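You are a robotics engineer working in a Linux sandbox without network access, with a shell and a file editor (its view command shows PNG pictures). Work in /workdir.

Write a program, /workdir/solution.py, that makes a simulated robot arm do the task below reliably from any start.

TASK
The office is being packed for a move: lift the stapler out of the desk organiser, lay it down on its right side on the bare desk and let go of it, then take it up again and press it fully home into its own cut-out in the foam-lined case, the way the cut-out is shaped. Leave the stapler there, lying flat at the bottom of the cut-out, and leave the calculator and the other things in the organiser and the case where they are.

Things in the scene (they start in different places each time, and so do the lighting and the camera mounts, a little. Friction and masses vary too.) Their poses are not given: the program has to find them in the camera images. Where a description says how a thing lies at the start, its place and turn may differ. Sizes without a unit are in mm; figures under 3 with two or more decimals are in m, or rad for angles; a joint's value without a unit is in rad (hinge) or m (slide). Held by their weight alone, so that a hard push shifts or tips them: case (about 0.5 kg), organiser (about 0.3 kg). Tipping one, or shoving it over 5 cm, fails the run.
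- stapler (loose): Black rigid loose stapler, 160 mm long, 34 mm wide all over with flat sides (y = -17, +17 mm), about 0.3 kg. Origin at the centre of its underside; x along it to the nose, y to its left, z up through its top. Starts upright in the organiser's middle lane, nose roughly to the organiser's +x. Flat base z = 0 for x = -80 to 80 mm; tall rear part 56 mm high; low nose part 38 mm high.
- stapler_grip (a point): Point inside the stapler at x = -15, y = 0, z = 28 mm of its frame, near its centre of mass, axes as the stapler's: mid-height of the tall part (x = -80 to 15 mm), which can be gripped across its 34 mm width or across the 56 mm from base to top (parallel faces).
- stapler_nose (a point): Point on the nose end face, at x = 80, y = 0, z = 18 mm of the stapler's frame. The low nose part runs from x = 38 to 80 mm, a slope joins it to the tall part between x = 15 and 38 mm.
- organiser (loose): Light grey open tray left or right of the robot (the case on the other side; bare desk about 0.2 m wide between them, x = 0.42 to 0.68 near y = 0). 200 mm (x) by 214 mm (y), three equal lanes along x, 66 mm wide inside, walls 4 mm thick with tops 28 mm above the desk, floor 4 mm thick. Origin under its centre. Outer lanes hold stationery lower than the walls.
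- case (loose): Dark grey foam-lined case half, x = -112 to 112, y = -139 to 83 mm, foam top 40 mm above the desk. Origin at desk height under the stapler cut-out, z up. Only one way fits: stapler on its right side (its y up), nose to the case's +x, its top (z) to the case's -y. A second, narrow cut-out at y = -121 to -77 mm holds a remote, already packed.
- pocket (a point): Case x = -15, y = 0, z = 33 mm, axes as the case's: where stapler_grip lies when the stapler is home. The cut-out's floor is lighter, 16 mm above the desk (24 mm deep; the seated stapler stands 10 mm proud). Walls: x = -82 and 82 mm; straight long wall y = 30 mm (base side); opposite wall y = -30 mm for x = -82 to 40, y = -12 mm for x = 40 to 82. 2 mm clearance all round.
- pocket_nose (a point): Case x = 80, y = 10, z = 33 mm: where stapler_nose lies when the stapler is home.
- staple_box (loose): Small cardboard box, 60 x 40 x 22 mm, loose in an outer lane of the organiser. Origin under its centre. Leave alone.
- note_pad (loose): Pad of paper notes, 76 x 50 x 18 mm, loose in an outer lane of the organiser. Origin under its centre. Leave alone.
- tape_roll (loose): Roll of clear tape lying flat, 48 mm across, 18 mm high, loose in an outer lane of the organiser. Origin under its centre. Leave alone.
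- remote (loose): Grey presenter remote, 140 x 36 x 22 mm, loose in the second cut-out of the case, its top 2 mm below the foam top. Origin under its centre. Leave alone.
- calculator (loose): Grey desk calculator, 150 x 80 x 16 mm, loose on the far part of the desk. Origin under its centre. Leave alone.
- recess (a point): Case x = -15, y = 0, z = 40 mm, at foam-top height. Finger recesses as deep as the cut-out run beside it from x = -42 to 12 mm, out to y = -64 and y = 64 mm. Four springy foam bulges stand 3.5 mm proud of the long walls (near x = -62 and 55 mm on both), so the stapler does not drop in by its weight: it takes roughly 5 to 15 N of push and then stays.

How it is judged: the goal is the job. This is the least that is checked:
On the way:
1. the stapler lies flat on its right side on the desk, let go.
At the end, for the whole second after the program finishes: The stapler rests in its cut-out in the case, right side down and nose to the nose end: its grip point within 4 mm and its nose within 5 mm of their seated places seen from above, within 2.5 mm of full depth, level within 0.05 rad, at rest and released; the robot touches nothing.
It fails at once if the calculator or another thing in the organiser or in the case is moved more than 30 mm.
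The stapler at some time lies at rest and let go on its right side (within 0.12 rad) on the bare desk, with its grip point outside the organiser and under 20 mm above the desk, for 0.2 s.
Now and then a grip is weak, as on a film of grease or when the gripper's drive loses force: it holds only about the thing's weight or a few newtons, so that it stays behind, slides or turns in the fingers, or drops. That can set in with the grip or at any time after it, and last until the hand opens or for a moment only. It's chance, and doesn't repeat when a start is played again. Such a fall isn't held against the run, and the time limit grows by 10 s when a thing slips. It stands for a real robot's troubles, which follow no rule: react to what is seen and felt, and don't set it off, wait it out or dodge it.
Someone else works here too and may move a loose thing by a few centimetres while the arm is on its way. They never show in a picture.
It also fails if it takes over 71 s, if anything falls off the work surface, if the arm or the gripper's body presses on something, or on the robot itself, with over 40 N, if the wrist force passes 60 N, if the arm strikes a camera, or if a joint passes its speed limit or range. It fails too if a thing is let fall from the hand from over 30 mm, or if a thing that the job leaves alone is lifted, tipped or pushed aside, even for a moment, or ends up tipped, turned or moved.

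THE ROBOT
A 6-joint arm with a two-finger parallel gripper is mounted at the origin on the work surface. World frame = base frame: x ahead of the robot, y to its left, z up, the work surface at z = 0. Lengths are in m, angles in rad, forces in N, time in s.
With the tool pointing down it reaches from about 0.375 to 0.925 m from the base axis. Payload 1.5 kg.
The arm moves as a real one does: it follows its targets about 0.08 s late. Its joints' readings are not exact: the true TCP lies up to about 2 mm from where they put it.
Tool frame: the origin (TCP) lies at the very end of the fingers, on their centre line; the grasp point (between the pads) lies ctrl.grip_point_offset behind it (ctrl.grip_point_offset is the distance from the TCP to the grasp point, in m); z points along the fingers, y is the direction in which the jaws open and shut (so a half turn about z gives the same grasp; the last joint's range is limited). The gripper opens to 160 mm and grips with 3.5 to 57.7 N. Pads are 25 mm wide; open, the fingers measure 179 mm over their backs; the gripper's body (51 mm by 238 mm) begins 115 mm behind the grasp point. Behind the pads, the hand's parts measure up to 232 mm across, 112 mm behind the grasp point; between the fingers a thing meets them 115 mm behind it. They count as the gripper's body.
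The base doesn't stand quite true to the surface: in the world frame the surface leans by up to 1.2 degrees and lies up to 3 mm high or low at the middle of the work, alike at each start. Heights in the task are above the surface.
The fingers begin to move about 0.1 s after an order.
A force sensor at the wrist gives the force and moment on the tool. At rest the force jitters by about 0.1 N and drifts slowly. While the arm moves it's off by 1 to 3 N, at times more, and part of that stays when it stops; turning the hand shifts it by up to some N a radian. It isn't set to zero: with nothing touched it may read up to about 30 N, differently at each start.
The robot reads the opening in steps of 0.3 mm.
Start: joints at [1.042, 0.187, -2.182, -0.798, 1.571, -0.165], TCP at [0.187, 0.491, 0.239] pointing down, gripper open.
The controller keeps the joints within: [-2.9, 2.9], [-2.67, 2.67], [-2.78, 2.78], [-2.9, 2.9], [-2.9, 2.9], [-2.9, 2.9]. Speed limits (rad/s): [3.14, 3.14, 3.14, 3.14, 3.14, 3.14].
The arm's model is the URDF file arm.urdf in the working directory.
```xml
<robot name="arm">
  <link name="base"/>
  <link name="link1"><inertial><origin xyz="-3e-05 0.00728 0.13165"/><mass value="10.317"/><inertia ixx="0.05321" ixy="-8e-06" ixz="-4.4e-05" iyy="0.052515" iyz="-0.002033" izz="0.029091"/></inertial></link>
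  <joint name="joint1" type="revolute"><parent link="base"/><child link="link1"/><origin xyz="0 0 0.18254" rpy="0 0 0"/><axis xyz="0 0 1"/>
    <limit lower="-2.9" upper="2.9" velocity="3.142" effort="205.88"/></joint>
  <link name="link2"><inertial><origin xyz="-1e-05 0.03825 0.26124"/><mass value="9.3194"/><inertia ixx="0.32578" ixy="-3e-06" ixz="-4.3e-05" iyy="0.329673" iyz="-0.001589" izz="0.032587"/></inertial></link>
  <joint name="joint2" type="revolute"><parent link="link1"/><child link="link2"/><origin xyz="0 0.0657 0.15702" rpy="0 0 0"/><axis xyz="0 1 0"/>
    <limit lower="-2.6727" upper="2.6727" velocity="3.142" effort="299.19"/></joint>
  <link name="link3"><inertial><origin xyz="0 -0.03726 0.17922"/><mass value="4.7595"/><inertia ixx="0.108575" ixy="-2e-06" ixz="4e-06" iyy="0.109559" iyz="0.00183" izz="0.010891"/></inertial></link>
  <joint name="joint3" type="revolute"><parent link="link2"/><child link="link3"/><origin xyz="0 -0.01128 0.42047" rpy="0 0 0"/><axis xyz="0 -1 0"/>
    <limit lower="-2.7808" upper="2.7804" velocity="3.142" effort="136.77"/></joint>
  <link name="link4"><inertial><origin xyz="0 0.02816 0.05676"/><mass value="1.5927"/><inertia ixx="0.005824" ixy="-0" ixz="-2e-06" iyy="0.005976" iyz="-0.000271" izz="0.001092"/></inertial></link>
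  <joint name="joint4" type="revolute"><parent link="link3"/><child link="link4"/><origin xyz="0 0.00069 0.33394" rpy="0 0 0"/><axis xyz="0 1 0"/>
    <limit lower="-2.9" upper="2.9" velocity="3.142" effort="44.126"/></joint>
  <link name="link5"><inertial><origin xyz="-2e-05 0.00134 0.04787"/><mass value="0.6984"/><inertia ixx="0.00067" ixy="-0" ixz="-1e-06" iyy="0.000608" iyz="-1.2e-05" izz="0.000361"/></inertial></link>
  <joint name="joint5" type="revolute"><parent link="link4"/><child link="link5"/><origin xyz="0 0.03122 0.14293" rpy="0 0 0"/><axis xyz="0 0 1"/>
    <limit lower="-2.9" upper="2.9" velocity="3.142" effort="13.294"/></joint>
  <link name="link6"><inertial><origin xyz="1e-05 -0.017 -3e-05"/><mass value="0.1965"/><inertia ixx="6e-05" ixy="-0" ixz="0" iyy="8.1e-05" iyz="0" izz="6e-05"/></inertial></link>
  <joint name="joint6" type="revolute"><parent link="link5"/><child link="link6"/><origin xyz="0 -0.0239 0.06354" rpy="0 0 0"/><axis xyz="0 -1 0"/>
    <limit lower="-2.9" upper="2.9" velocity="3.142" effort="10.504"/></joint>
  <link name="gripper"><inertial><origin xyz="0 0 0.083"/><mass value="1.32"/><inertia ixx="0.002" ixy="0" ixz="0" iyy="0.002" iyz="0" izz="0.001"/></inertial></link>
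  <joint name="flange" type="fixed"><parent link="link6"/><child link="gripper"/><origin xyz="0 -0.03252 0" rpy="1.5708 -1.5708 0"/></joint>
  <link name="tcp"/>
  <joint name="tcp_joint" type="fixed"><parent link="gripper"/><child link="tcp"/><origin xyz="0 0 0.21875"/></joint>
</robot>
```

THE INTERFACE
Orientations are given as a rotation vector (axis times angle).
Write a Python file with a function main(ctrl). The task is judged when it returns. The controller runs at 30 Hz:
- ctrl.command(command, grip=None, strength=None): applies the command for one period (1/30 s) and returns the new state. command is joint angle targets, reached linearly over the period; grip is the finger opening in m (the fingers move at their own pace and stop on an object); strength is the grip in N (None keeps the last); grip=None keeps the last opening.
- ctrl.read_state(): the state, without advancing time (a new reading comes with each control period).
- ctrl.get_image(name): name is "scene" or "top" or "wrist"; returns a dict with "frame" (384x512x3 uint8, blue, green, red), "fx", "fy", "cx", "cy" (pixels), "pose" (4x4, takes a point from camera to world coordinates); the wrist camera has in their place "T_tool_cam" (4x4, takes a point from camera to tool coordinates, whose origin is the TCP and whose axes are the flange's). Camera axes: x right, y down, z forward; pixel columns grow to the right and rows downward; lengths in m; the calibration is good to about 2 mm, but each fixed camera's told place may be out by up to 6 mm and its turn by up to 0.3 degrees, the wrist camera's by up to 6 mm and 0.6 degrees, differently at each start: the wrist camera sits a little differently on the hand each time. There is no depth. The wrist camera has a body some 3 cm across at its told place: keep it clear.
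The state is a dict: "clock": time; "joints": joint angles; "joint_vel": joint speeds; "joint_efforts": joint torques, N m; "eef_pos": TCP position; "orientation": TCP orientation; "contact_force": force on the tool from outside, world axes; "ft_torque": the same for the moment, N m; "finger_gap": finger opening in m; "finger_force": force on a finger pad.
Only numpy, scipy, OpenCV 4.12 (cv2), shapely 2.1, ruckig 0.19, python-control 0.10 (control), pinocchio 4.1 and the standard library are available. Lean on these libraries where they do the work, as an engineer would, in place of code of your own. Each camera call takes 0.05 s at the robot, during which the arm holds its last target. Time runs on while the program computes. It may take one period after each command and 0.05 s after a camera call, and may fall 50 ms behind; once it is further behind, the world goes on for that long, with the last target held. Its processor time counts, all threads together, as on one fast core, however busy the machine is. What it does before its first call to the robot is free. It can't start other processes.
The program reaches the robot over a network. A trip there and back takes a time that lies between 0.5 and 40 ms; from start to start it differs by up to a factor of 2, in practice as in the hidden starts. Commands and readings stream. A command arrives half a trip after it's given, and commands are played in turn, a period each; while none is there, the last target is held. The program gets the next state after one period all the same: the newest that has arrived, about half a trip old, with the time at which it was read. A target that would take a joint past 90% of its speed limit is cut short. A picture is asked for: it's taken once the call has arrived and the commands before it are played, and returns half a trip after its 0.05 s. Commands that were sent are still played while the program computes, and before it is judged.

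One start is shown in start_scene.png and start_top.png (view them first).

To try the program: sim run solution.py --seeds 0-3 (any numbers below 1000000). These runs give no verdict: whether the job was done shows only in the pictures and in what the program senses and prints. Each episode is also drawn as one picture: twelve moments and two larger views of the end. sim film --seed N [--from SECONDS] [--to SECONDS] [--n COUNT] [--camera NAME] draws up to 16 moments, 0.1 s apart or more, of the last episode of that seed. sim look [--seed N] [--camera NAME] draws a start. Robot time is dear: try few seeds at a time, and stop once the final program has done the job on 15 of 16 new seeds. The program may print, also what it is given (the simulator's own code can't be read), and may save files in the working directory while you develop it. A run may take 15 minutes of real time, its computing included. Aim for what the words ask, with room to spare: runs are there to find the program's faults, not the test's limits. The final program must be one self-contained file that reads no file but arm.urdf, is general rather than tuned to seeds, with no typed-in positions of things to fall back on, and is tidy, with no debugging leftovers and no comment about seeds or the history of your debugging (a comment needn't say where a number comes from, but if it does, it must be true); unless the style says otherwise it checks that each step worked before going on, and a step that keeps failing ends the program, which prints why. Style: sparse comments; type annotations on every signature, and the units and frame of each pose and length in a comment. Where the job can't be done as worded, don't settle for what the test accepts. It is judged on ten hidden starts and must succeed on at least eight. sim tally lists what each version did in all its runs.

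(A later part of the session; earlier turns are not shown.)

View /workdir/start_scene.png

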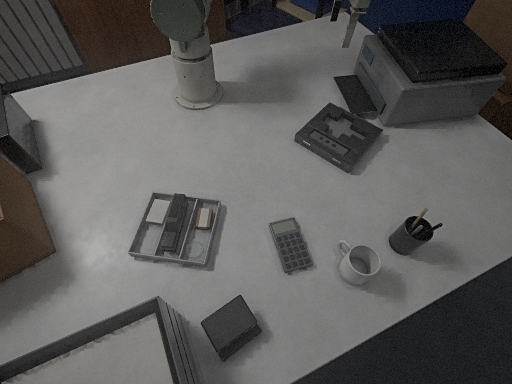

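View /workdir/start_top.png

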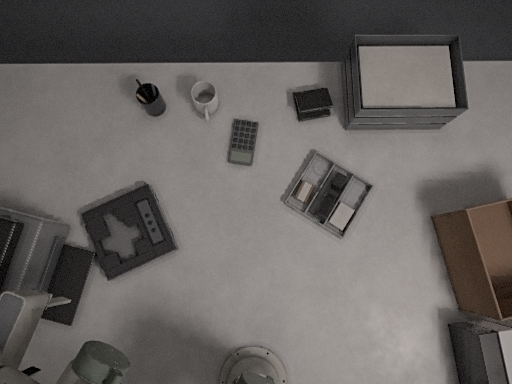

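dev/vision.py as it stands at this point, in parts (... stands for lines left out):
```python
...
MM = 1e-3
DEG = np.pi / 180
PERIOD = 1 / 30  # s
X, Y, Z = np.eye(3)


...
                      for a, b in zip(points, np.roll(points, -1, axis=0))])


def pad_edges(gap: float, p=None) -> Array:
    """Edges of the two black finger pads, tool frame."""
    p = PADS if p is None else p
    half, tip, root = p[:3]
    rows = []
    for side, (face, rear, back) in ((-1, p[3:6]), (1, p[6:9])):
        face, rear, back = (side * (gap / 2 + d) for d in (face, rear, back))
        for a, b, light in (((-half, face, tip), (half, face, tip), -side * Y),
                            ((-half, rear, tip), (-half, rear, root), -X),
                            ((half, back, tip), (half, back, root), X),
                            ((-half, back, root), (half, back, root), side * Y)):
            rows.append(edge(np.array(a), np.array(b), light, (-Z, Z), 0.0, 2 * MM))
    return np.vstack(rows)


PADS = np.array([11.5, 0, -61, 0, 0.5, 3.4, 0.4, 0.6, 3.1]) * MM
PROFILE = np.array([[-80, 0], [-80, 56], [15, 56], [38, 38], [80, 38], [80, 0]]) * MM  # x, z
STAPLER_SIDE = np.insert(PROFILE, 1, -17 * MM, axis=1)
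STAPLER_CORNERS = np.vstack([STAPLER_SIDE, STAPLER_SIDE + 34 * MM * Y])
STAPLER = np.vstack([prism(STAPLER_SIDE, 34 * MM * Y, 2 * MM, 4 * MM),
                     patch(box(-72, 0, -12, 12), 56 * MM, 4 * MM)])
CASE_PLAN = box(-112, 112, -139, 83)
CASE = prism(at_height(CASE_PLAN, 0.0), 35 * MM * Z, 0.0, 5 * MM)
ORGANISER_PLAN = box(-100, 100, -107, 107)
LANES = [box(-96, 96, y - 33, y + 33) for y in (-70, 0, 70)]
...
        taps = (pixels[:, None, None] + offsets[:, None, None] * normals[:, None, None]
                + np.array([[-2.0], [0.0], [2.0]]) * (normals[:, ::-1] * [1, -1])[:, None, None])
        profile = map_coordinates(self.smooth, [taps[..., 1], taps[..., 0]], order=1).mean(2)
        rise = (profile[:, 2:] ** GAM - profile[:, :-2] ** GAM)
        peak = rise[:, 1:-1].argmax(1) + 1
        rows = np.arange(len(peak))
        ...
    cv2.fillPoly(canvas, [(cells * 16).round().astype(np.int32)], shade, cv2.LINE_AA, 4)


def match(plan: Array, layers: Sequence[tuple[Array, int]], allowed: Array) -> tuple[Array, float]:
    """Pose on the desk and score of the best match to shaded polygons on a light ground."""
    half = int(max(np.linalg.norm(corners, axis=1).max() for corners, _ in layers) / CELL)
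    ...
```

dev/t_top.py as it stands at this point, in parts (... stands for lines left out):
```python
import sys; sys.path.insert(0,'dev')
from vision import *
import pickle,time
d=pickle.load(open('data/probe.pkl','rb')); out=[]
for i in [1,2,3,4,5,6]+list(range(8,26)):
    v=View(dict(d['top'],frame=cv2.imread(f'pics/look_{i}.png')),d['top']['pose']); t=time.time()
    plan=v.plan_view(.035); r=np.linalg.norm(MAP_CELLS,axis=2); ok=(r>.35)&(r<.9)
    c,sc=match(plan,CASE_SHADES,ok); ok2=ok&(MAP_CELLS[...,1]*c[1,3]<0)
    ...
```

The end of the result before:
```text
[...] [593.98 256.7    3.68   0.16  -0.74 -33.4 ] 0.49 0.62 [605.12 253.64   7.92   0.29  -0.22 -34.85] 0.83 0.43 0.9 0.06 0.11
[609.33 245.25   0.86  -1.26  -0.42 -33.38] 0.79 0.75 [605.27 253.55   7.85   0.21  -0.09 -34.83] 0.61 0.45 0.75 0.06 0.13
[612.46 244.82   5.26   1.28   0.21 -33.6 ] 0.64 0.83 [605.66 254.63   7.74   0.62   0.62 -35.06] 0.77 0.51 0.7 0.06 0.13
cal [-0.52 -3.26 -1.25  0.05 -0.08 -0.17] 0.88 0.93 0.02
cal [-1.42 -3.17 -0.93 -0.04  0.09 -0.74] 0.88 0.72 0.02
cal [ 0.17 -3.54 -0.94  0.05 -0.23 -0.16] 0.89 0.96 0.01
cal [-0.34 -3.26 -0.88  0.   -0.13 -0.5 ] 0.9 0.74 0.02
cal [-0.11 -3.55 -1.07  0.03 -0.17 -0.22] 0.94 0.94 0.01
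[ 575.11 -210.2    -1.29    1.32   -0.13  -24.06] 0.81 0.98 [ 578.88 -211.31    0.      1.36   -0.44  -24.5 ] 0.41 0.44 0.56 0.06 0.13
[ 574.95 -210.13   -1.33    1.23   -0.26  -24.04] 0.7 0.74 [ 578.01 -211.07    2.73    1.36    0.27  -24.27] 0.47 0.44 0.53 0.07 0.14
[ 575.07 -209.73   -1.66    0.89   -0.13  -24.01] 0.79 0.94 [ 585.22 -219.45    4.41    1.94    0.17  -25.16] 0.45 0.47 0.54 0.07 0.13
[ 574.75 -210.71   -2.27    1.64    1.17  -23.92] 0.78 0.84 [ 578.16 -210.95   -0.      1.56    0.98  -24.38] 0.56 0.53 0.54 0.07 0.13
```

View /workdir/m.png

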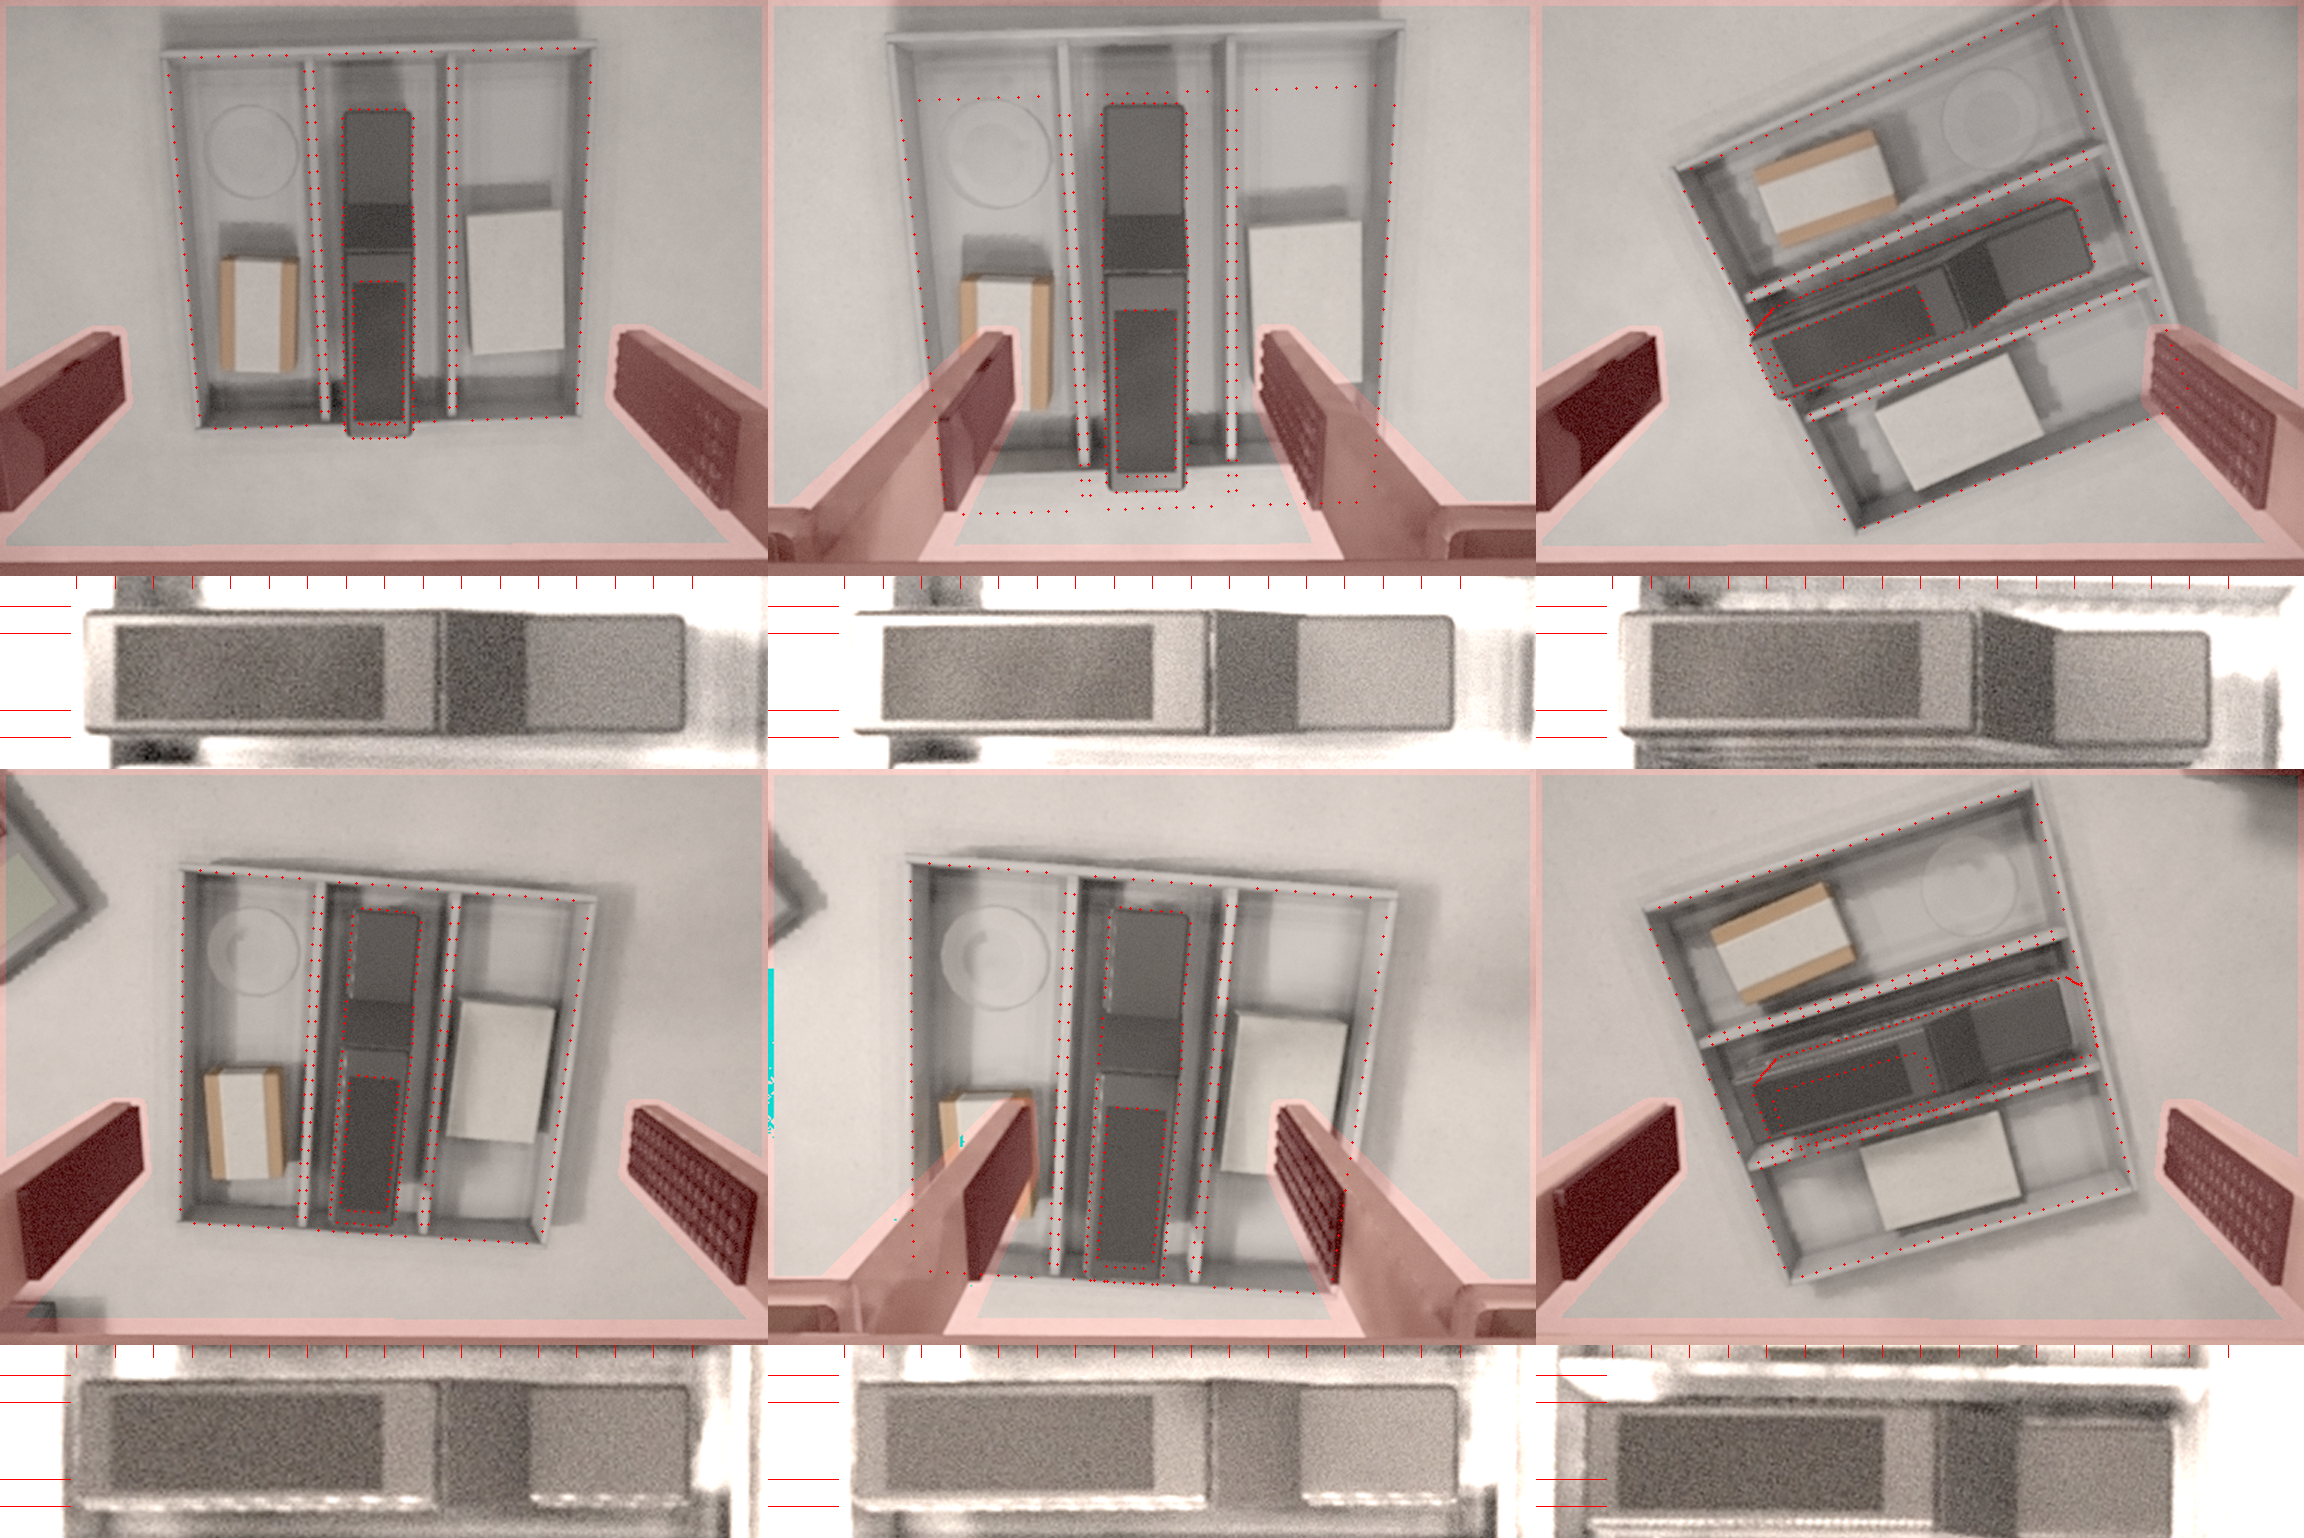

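```bash
cd /workdir; python3 - <<'E'
s=open('dev/vision.py').read()
s=s.replace('''def pad_edges(gap: float, p=None) -> Array:
    """Edges of the two black finger pads, tool frame."""
    p = PADS if p is None else p
    half, tip, root = p[:3]
    rows = []
    for side, (face, rear, back) in ((-1, p[3:6]), (1, p[6:9])):
        face, rear, back = (side * (gap / 2 + d) for d in (face, rear, back))
        for a, b, light in (((-half, face, tip), (half, face, tip), -side * Y),
                            ((-half, rear, tip), (-half, rear, root), -X),
                            ((half, back, tip), (half, back, root), X),
''','''def pad_edges(gap: float) -> Array:
    """Edges of the two black finger pads, tool frame."""
    half, root, rows = 11.5 * MM, -61 * MM, []
    for side, offsets in ((-1, (0.0, 0.5, 3.4)), (1, (0.4, 0.6, 3.1))):  # mm behind the pad's face
        face, rear, back = (side * (gap / 2 + d * MM) for d in offsets)
        for a, b, light in (((-half, face, 0), (half, face, 0), -side * Y),
                            ((-half, rear, 0), (-half, rear, root), -X),
                            ((half, back, 0), (half, back, root), X),
''')
s=s.replace("PADS = np.array([11.5, 0, -61, 0, 0.5, 3.4, 0.4, 0.6, 3.1]) * MM\n","")
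s=s.replace("GAM = 2.2\n\n\n","").replace("(profile[:, 2:] ** GAM - profile[:, :-2] ** GAM)","profile[:, 2:] ** GAMMA - profile[:, :-2] ** GAMMA").replace("X, Y, Z = np","GAMMA = 2.2\nX, Y, Z = np")
s=s.replace("patch(box(-72, 0, -12, 12), 56 * MM, 4 * MM)","patch(box(-70, 0, -12, 12), 56 * MM, 1.5 * MM)").replace("35 * MM * Z","36 * MM * Z")
i=s.index("def match(")
s=s[:i]+'''def candidates(plan: Array, layers: Sequence[tuple[Array, int]], allowed: Array) -> list[Array]:
    """Poses on the desk at which shaded polygons on a light ground best match a plan view."""
    half = int(max(np.linalg.norm(corners, axis=1).max() for corners, _ in layers) / CELL)
    padded = cv2.copyMakeBorder(plan, half, half, half, half, cv2.BORDER_REPLICATE)
    found = []
    for yaw in np.arange(-180, 180, 5) * DEG:
        template = np.full((2 * half + 1,) * 2, 255, np.uint8)
        for corners, shade in layers:
            paint(template, corners @ turn(Z * yaw)[:2, :2].T / CELL + half, shade)
        scores = cv2.matchTemplate(padded, template.astype(np.float32), cv2.TM_CCOEFF_NORMED)
        mask = allowed.astype(np.uint8)
        for _ in range(2):
            _, score, _, (column, row) = cv2.minMaxLoc(scores, mask)
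            found.append((score, shift(*MAP_CELLS[row, column]) @ turn(Z * yaw)))
            cv2.circle(mask, (column, row), 20, 0, -1)
    return [pose for _, pose in sorted(found, key=lambda item: -item[0])[:40]]


CUT_OUT = np.array([[-82, -30], [-82, 30], [-42, 30], [-42, 64], [12, 64], [12, 30], [82, 30],
                    [82, -12], [40, -12], [40, -30], [12, -30], [12, -64], [-42, -64],
                    [-42, -30]]) * MM  # clockwise, case frame
REMOTE = box(-70, 70, -117, -81)
CASE_MARKED = np.vstack([CASE, patch(CUT_OUT, 28 * MM, 5 * MM), patch(REMOTE[::-1], 38 * MM, 5 * MM)])
CASE_SHADES = [(CASE_PLAN, 0), (CUT_OUT, 150), (REMOTE, 150)]
ORGANISER_SHADES = [(ORGANISER_PLAN, 215), (LANES[1], 140), (box(-82, 82, -20, 20), 0)]


class Failure(Exception):
    """The job cannot go on."""


class Setback(Exception):
    """A step did not work; the hand is empty and the stapler has to be found again."""


def find_from_above(view: View, name: str, shades: Sequence[tuple[Array, int]], model: Array,
                    allowed: Array) -> Array:
    poses = candidates(view.plan_view(35 * MM), shades, allowed)
    pose, score = max((view.search(model, p, p, (10 * MM, 10 * MM), 3 * DEG, 2.5 * MM)
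                       for p in poses), key=lambda result: result[1])
    print("DBG", name, show(pose), score)
    if score < 0.25:
        raise Failure(f"cannot see the {name}")
    return pose


def show(T):
    return np.round(np.r_[T[:3,3]/MM,Rotation.from_matrix(T[:3,:3]).as_euler('xyz',degrees=True)],1).tolist()
'''
open('dev/vision.py','w').write(s)
E
cat > dev/task.py <<'E'


class Arm:
    """Motion, touch and wrist pictures. Goals are poses of the tool."""

    def __init__(self, ctrl: Any) -> None:
        self.model = pin.buildModelFromUrdf("arm.urdf")
        self.data = self.model.createData()
        self.frame = self.model.getFrameId("tcp")
        self.ctrl = ctrl
        self.state = ctrl.read_state()
        self.joints = np.array(self.state["joints"])  # the last target
        self.opening = FULL_OPENING
        self.mount = np.eye(4)  # wrist camera, tool frame
        self.held_width = 0.0
        self.lost_at: Array | None = None  # tool pose at which the fingers shut on nothing

    def forward(self, joints: Array) -> Array:
        pin.framesForwardKinematics(self.model, self.data, np.asarray(joints, float))
        return self.data.oMf[self.frame].homogeneous.copy()

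    def inverse(self, goal: Array, joints: Array) -> Array:
        for _ in range(20):
            error = pin.log6(pin.SE3(inv(self.forward(joints)) @ goal)).vector
            if np.abs(error).max() < 1e-6 and (np.abs(joints) < JOINT_RANGE).all():
                return joints
            jacobian = pin.computeFrameJacobian(self.model, self.data, joints, self.frame)
            joints = joints + np.linalg.lstsq(jacobian, error, rcond=1e-4)[0]
        raise Failure(f"cannot reach {goal[:3, 3].round(3)}")

    @property
    def tool(self) -> Array:
        return self.forward(self.state["joints"])

    @property
    def target(self) -> Array:
        return self.forward(self.joints)

    @property
    def gap(self) -> float:
        return self.state["finger_gap"]

    def step(self, joints: Array) -> None:
        self.joints = joints
        self.state = self.ctrl.command(joints, grip=self.opening, strength=GRIP_FORCE)
        if self.lost_at is None and self.gap < self.held_width - 6 * MM:
            self.lost_at = self.tool

    def rest(self, periods: int) -> Array:
        """Holds still; returns the mean force on the tool (N, world axes)."""
        forces = []
        for _ in range(periods):
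            self.step(self.joints)
            forces.append(self.state["contact_force"])
        return np.mean(forces, axis=0)

    def settle(self, tolerance: float = 1.5 * MM) -> None:
        calm = 0
        for _ in range(40):
            before = self.tool[:3, 3]
            self.step(self.joints)
            now = self.tool[:3, 3]
            still = np.linalg.norm(now - before) < 0.25 * MM
            calm = calm + 1 if still and np.linalg.norm(now - self.target[:3, 3]) < tolerance else 0
            if calm == 3:
                return

    def move(self, goal: Array, speed: float = 0.45, guard: float = np.inf) -> bool:
        """Moves round the base at speed (m/s); False if the force changed by over guard (N)."""
        start = self.target
        ends = [np.array([np.arctan2(p[1, 3], p[0, 3]), np.hypot(*p[:2, 3]), p[2, 3]])
                for p in (start, goal)]
        first, last = (turn(-Z * end[0])[:3, :3] @ p[:3, :3] for end, p in zip(ends, (start, goal)))
        spin = pin.log3(first.T @ last)
        stations, knots = np.linspace(0, 1, 16), [self.joints]
        for s in stations[1:]:
            azimuth, radius, z = ends[0] + s * (ends[1] - ends[0])
            pose = shift(radius, 0, z)
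            pose[:3, :3] = first @ pin.exp3(s * spin)
            knots.append(self.inverse(turn(Z * azimuth) @ pose, knots[-1]))
        path = CubicSpline(stations, knots)
        length = np.linalg.norm(goal[:3, 3] - start[:3, 3]) + 1e-4
        sweep = np.abs(path(stations, 1)).max() + 1e-4
        limits = InputParameter(1)
        limits.target_position = [1.0]
        limits.max_velocity = [min(speed / length, 1.6 / sweep)]
        limits.max_acceleration = [min(1.0 / length, 4.0 / sweep)]
        limits.max_jerk = [limits.max_acceleration[0] * 6]
        timing = Trajectory(1)
        Ruckig(1).calculate(limits, timing)
        bias = np.array(self.state["contact_force"])
        for t in np.arange(PERIOD, timing.duration + PERIOD, PERIOD):
            self.step(path(timing.at_time(min(t, timing.duration))[0][0]))
            if np.linalg.norm(self.state["contact_force"] - bias) > guard:
                self.step(np.array(self.state["joints"]))
                return False
        return True

    def rise_to(self, z: float) -> None:
        if z > self.target[2, 3]:
            self.move(shift(z=z - self.target[2, 3]) @ self.target)

    def push(self, down: Array, travel: float, force: float, speed: float,
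             bias: Array | None = None) -> bool:
        """Advances along down (world) at up to speed (m/s); True once it meets force (N)."""
        bias = self.rest(3) if bias is None else bias
        start, done = self.target, 0.0
        while done < travel and self.lost_at is None:
            load = -float((self.state["contact_force"] - bias) @ down)
            if load > force:
                return True
            done += speed * PERIOD * np.clip(1.15 - load / force, 0.15, 1.0)
            self.step(self.inverse(shift(*down * done) @ start, self.joints))
        return False

    def fingers(self, opening: float) -> None:
        """Opens or shuts the fingers and waits until they stop."""
        self.opening, self.held_width, self.lost_at = opening, 0.0, None
        self.rest(5)
        for _ in range(40):
            before = self.gap
            self.rest(2)
            if abs(self.gap - before) < 0.5 * MM:
                return

    def calibrate(self) -> float:
        """Finds the wrist camera's mount from the finger pads; returns the fit's support."""
        shot = self.ctrl.get_image("wrist")
        told = np.array(shot["T_tool_cam"])
        view, pads = View(shot, told), pad_edges(self.gap)
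        pose, _ = view.search(pads, np.eye(4), np.eye(4), (8 * MM, 8 * MM), 0.0, MM)
        fit = view.refine(pads, pose, told, slack(4, 4, 4, 0.2, 0.2, 0.3), (6, 3, 2))
        self.mount = inv(fit.pose) @ told
        print("DBG mount", show(inv(told) @ self.mount), fit.support)
        return fit.support

    def look(self) -> View:
        self.settle()
        shot = self.ctrl.get_image("wrist")
        self.state = self.ctrl.read_state()
        view = View(shot, self.tool @ self.mount)
        view.hide_hand(self.tool, self.gap)
        return view


def slack(*errors: float) -> Array:
    """Three expected shifts (mm) and three turns (degrees), in m and rad."""
    return np.array(errors) * np.repeat([MM, DEG], 3)


FULL_OPENING = 0.16
GRIP_FORCE = 50.0  # N
JOINT_RANGE = np.array([2.87, 2.64, 2.75, 2.87, 2.87, 2.87])
DOWN = turn(X * np.pi)  # the tool pointing down, its x along the world's
VIEW_HEIGHT = 0.15  # of the TCP above the desk
CARRY_HEIGHT = 0.06  # of the stapler's lowest point above the desk
GRIP_POINT = shift(-15 * MM, 0, 28 * MM)  # stapler frame
SEATED = shift(0, 28 * MM, 33 * MM) @ turn(X * np.pi / 2)  # stapler, case frame
ROLL = 46 * DEG  # well past the stapler's balance point, with the hand still clear of the desk


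@dataclass(frozen=True)
class Stance:
    """A way for the stapler to lie, and how it is gripped from above when it does."""
    name: str
    roll: float  # about the stapler's x
    width: float  # between the fingers
    height: float
    fingertips: float  # height of the TCP above the stapler's underside

    def resting(self, spot: Array) -> Array:
        """The stapler's pose with its grip point over the origin of a frame on the ground."""
        return spot @ shift(z=self.height / 2) @ turn(X * self.roll) @ inv(GRIP_POINT)

    def spot(self, stapler: Array) -> Array:
        return stapler @ inv(self.resting(np.eye(4)))

    def in_hand(self) -> Array:
        """The stapler's pose in the tool frame."""
        return inv(shift(z=self.fingertips) @ DOWN) @ self.resting(np.eye(4))


UPRIGHT = Stance("upright", 0.0, 34 * MM, 56 * MM, 32 * MM)
RIGHT_SIDE = Stance("on its right side", np.pi / 2, 56 * MM, 34 * MM, 8 * MM)
LEFT_SIDE = Stance("on its left side", -np.pi / 2, 56 * MM, 34 * MM, 8 * MM)


def lowest(stapler: Array) -> float:
    return float(apply(stapler, STAPLER_CORNERS)[:, 2].min())


def above(pose: Array, z: float) -> Array:
    """The tool pointing down at world height z over a frame, with that frame's heading."""
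    return shift(z=z - pose[2, 3]) @ levelled(pose) @ DOWN


class Job:
    def __init__(self, ctrl: Any) -> None:
        self.arm = Arm(ctrl)
        self.held = np.eye(4)  # stapler, tool frame
        top = ctrl.get_image("top")
        view = View(top, np.array(top["pose"]))
        radius = np.linalg.norm(MAP_CELLS, axis=2)
        allowed = (radius > 0.35) & (radius < 0.9)
        self.case = find_from_above(view, "case", CASE_SHADES, CASE_MARKED, allowed)
        allowed &= np.linalg.norm(MAP_CELLS - self.case[:2, 3], axis=2) > 0.2
        self.organiser = find_from_above(view, "organiser", ORGANISER_SHADES, ORGANISER, allowed)
        if self.organiser[0, 0] < 0:
            self.organiser = self.organiser @ turn(Z * np.pi)
        soft = cv2.GaussianBlur(view.plan_view(10 * MM), (0, 0), 1.0)
        slope = np.hypot(cv2.Sobel(soft, cv2.CV_32F, 1, 0), cv2.Sobel(soft, cv2.CV_32F, 0, 1)) / 8
        self.bare = (slope < 0.035).astype(np.uint8)

    def say(self, text: str) -> None:
        print(f"{self.arm.state['clock']:5.1f} s: {text}")

    def free_spot(self) -> Array:
        """A frame on the bare desk with room for the stapler and, on its right, the leaning hand."""
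        bare = self.bare.copy()
        for pose, plan in ((self.case, CASE_PLAN), (self.organiser, ORGANISER_PLAN)):
            paint(bare, (apply(pose, at_height(plan, 0.0))[:, :2] - MAP_ORIGIN) / CELL, 0)
        room = cv2.distanceTransform(bare, cv2.DIST_L2, 5) * CELL
        needed = np.array([(x, y) for x in range(-65, 96, 20) for y in (-55, 0, 55)]
                          + [(x, y) for x in (-30, 30) for y in range(-260, -60, 20)]) * MM
        places = MAP_CELLS[::4, ::4].reshape(-1, 2)
        radius = np.linalg.norm(places, axis=1)
        places = places[(radius > 0.43) & (radius < 0.66) & (np.abs(places[:, 1]) < 0.15)]
        best = (-np.inf, 0.0, np.eye(4))
        for yaw in np.arange(0, 121, 10) * DEG:
            points = places[:, None] + needed @ turn(Z * yaw)[:2, :2].T
            cells = ((points - MAP_ORIGIN) / CELL).round().astype(int)
            clearance = room[cells[..., 1], cells[..., 0].clip(0, room.shape[1] - 1)].min(1)
            merit = (np.minimum(clearance, 0.06) - 0.004 * abs(yaw - 60 * DEG)
                     - 0.03 * np.linalg.norm(places - [0.5, 0], axis=1))
            merit[np.arctan2(places[:, 1], places[:, 0]) > yaw] = -np.inf
            k = merit.argmax()
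            if merit[k] > best[0]:
                best = (merit[k], clearance[k], shift(*places[k]) @ turn(Z * yaw))
        print("DBG spot", best[1], show(best[2]))
        if best[1] < 8 * MM:
            raise Failure("no room on the desk to lay the stapler down")
        return best[2]

    def find_in_organiser(self) -> Array:
        arm = self.arm
        calibrated = arm.calibrate() > 0.8
        for _ in range(4):
            hover = above(self.organiser @ shift(-10 * MM), VIEW_HEIGHT + 0.01)
            arm.move(hover)
            view = arm.look()
            if not calibrated:
                calibrated = arm.calibrate() > 0.6
                view = arm.look()
            tray = levelled(self.organiser)
            tray, _ = view.search(ORGANISER, tray, tray, (0.07, 0.07), 25 * DEG, 4 * MM)
            tray, _ = view.search(ORGANISER, tray, tray, (4 * MM, 4 * MM), 2 * DEG, MM)
            fit = view.refine(ORGANISER, tray, tray, slack(5, 5, 5, 0.6, 0.6, 2))
            print("DBG org", show(fit.pose), fit.support)
            moved = np.linalg.norm((fit.pose - self.organiser)[:2, 3])
            self.organiser = fit.pose
            if moved > 25 * MM or fit.support < 0.5 or not calibrated:
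                continue
            lane = fit.pose @ shift(z=4 * MM)
            results = [view.search(STAPLER, lane @ turn(Z * a), lane, (24 * MM, 18 * MM), 10 * DEG, 1.5 * MM)
                       for a in (0, np.pi)]
            pose, score = max(results, key=lambda result: result[1])
            fit = view.refine(STAPLER, pose, pose, slack(3, 3, 1, 0.2, 0.2, 2), (3, 2))
            print("DBG st", show(fit.pose), [r[1] for r in results], fit.support)
            if score > 0.35:
                return fit.pose
        raise Failure("cannot see the stapler in the organiser")

    def find_at(self, stance: Stance, expected: Array) -> Array:
        arm = self.arm
        spot = levelled(stance.spot(expected))
        arm.opening = 0.11
        arm.move(above(spot @ shift(10 * MM), spot[2, 3] + 0.11))
        view = arm.look()
        pose, score = view.search(STAPLER, stance.resting(spot), spot, (0.05, 0.05), 25 * DEG, 3.5 * MM)
        fit = view.refine(STAPLER, pose, stance.spot(pose), slack(5, 5, 3, 0.7, 0.7, 3), (6, 3, 2))
        print("DBG find", show(stance.spot(fit.pose)), score, fit.support)
        return fit.pose

    def check_hold(self) -> None:
        if self.arm.lost_at is not None:
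            raise Setback("the stapler slipped out of the fingers")

    def gauge(self, view: View) -> float:
        """Measures how the stapler sits in the hand; returns the fit's support."""
        tool = self.arm.tool
        fit = view.refine(STAPLER, tool @ self.held, tool, slack(3, 1, 3, 0.3, 2, 0.5))
        print("DBG held", show(inv(tool) @ fit.pose), fit.support, "was", show(self.held), self.arm.gap, self.arm.state["finger_force"])
        self.held = inv(tool) @ fit.pose
        return fit.support

    def pick(self, stance: Stance, stapler: Array) -> None:
        arm = self.arm
        self.held = stance.in_hand()
        grasp = stapler @ inv(self.held)
        arm.opening = stance.width + 30 * MM
        arm.move(grasp @ shift(z=-(stance.height - stance.fingertips + 15 * MM)))
        arm.settle()
        if not arm.move(grasp, 0.08, guard=12):
            raise Setback("the fingers met something on the way down")
        arm.settle()
        arm.fingers(0.0)
        print("DBG grip", arm.gap, arm.state["finger_force"])
        if abs(arm.gap - stance.width) > 3 * MM:
            raise Setback("the fingers did not shut on the stapler's faces")
        arm.held_width = stance.width
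        arm.rise_to(arm.target[2, 3] + max(CARRY_HEIGHT - lowest(stapler), 0.03))
        self.gauge(arm.look())
        self.check_hold()

    def lay_down(self) -> Array:
        """Rolls the upright stapler over its right bottom edge; returns where it should lie."""
        arm, spot = self.arm, self.free_spot()
        pivot = spot @ shift(y=28 * MM)
        arm.move(UPRIGHT.resting(pivot @ shift(y=5 * MM, z=CARRY_HEIGHT)) @ inv(self.held))
        self.gauge(arm.look())
        self.check_hold()
        leaning = turn(X * ROLL) @ shift(15 * MM, 17 * MM)
        arm.move(pivot @ shift(z=10 * MM) @ leaning @ inv(self.held))
        arm.settle()
        touched = arm.push(-Z, 24 * MM, 4.0, 0.015)
        self.check_hold()
        if not touched:
            raise Failure("did not feel the desk under the stapler")
        arm.rest(4)
        edge_on_desk = arm.tool @ self.held @ inv(leaning)
        pivot = shift(*edge_on_desk[:3, 3]) @ turn(Z * heading(pivot))
        print("DBG touch", show(edge_on_desk))
        gap = 50 * MM
        arm.fingers(gap)
        attitude = turn(X * ROLL) @ DOWN

        def cradle(roll: float, back: float = 0.0) -> Array:
            """The tool with the stapler's top edge resting just behind the lower fingertip."""
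            top_edge = apply(turn(X * roll), 56 * MM * Z) - back * Y
            return pivot @ shift(*top_edge) @ attitude @ shift(y=-gap / 2, z=7 * MM)

        arm.move(cradle(58 * DEG), 0.06)
        arm.move(cradle(72 * DEG), 0.04)
        arm.move(cradle(72 * DEG, 16 * MM), 0.04)
        arm.move(shift(z=0.04) @ cradle(72 * DEG, 30 * MM))
        return RIGHT_SIDE.resting(pivot @ shift(y=-28 * MM))

    def sight_case(self) -> None:
        arm = self.arm
        for _ in range(4):
            hover = levelled(self.case) @ shift(30 * MM, 0, 60 * MM) @ SEATED @ inv(self.held)
            arm.move(hover)
            view = arm.look()
            self.check_hold()
            self.gauge(view)
            view.hide(apply(arm.tool @ self.held, STAPLER_CORNERS))
            guess = self.case
            pose, score = view.search(CASE, guess, guess, (0.06, 0.06), 20 * DEG, 4 * MM)
            fit = view.refine(CASE, pose, pose, slack(5, 5, 5, 0.8, 0.8, 2), (8, 4, 2))
            print("DBG case", show(fit.pose), score, fit.support)
            self.case = fit.pose
            if np.linalg.norm((fit.pose - guess)[:2, 3]) < 12 * MM and fit.support > 0.6:
                return
        raise Failure("cannot see the case")

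    def pack(self) -> None:
        arm = self.arm
        arm.rise_to(arm.target[2, 3] + self.case[2, 3] + 76 * MM - lowest(arm.target @ self.held))
        self.sight_case()
        seated = self.case @ SEATED @ inv(self.held)
        down = -self.case[:3, 2]
        arm.move(shift(*-down * 30 * MM) @ seated)
        arm.settle(0.4 * MM)
        bias = arm.rest(3)
        ok = arm.push(down, 36 * MM, 25.0, 0.02, bias)
        arm.rest(4)
        print("DBG pushed", ok, show(inv(self.case) @ arm.tool @ self.held @ inv(SEATED)), arm.rest(1) - bias)
        arm.fingers(72 * MM)
        arm.move(shift(*-down * 45 * MM) @ arm.target)
        arm.fingers(0.0)
        for x, y in ((-55, 0), (55, 9), (60, -45)):
            point = self.case @ shift(x * MM, y * MM, 50 * MM) @ DOWN
            arm.move(shift(*-down * 8 * MM) @ point)
            arm.settle()
            bias = arm.rest(3)
            ok = arm.push(down, 24 * MM, 22.0, 0.015, bias)
            arm.rest(4)
            print("DBG pressed", ok, show(inv(self.case) @ arm.tool), arm.rest(1) - bias)
            arm.move(shift(*-down * 12 * MM) @ point)
        arm.opening = 0.15
        arm.move(above(self.case, VIEW_HEIGHT))
        view = arm.look()
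        fit = view.refine(CASE, self.case, self.case, slack(5, 5, 5, 0.8, 0.8, 2), (8, 4, 2))
        st = view.refine(STAPLER, fit.pose @ SEATED, fit.pose, slack(3, 3, 3, 1, 1, 2))
        print("DBG end", show(fit.pose), fit.support, show(inv(fit.pose) @ st.pose @ inv(SEATED)), st.support)

    def run(self) -> None:
        stapler = self.find_in_organiser()
        self.pick(UPRIGHT, stapler)
        self.say("lifted")
        stapler = self.find_at(RIGHT_SIDE, self.lay_down())
        self.say("laid")
        self.pick(RIGHT_SIDE, stapler)
        self.pack()
        self.say("done")


def main(ctrl: Any) -> None:
    try:
        Job(ctrl).run()
    except (Failure, Setback) as failure:
        print(f"stopped: {failure}")
E
cat > dev/run.py <<'E'
import numpy as np, pickle, os, sys, json
src=open('solution.py').read()
import types; S=types.ModuleType('sol'); sys.modules['sol']=S; exec(compile(src,'solution.py','exec'),S.__dict__)
class Spy:
    def __init__(s,c): s.c=c; s.ims=[]; s.tr=[]; s.grip_point_offset=c.grip_point_offset
    def read_state(s): return s.c.read_state()
    def command(s,q,grip=None,strength=None):
        st=s.c.command(q,grip=grip,strength=strength); s.tr.append((np.array(q),grip,st)); return st
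    def get_image(s,n):
        im=s.c.get_image(n); s.ims.append(dict(im,name=n,s=s.c.read_state())); return im
def main(ctrl):
    spy=Spy(ctrl)
    try: S.main(spy)
    finally:
        k=len([f for f in os.listdir('data') if f.startswith('run')]); key=int(abs(spy.ims[0]['pose'][0,3])*1e6)%10000
        name=f'data/run_{key}.pkl'; pickle.dump(dict(ims=spy.ims,tr=spy.tr),open(name,'wb')); print(name)
E
cat dev/vision.py dev/task.py > solution.py
cat > dev/t_top.py <<'E'
import sys; sys.path.insert(0,'.')
from solution import *
import pickle,time
d=pickle.load(open('data/probe.pkl','rb')); out=[]
for i in [1,2,3,4,5,6]+list(range(8,26)):
    class C:
        def read_state(s): return dict(joints=np.array([1.042, 0.187, -2.182, -0.798, 1.571, -0.165]))
        def get_image(s,n): return dict(d['top'],frame=cv2.imread(f'pics/look_{i}.png'))
    t=time.time(); j=Job(C()); t1=time.time(); sp=j.free_spot()
    g=sp@shift(y=.028,z=0)@turn(X*ROLL)@shift(.015,.017)@inv(UPRIGHT.in_hand()); q=j.arm.inverse(above(sp,.1),np.array([0,.2,-2.2,-.8,1.57,-heading(sp)])); q=j.arm.inverse(g,q)
    print(i,round(t1-t,2),round(time.time()-t1,2),q.round(2))
    im=cv2.cvtColor(j.bare*200,8)
    for T,P in((j.case,CASE_PLAN),(j.case,CUT_OUT),(j.organiser,ORGANISER_PLAN),(sp,box(-65,95,-28,28)),(sp,box(-30,30,-260,-28))): cv2.polylines(im,[((apply(T,at_height(P,0))[:,:2]-MAP_ORIGIN)/CELL).round().astype(np.int32)],True,(0,0,255))
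    out.append(im)
cv2.imwrite('m.png',np.vstack([np.hstack(out[k:k+8]) for k in (0,8,16)]))
E
python3 dev/t_top.py | sed 's/DBG//' | paste - - - - | cut -c1-330
```

View /workdir/m.png

```text
 case [596.0, -200.0, 0.0, 0.0, 0.0, 22.0] 0.8104733228683472	 organiser [606.8, 252.2, 0.0, 0.0, 0.0, 147.0] 0.4745881259441376	 spot 0.0167876 [436.0, -32.0, 0.0, 0.0, 0.0, 100.0]	1 0.5 0.01 [-0.14  0.73 -1.84 -0.23  1.35 -1.79]
 case [444.1, 215.8, 0.0, 0.0, 0.0, -22.0] 0.7532810568809509	 organiser [564.9, -196.1, 0.0, 0.0, 0.0, -25.0] 0.6239117383956909	 spot 0.0 [500.0, 0.0, 0.0, 0.0, 0.0, 60.0]	
Traceback (most recent call last):
  File "/workdir/dev/t_top.py", line 9, in <module>
    t=time.time(); j=Job(C()); t1=time.time(); sp=j.free_spot()
                                                  ~~~~~~~~~~~^^
  File "/workdir/solution.py", line 557, in free_spot
    raise Failure("no room on the desk to lay the stapler down")
solution.Failure: no room on the desk to lay the stapler down
```

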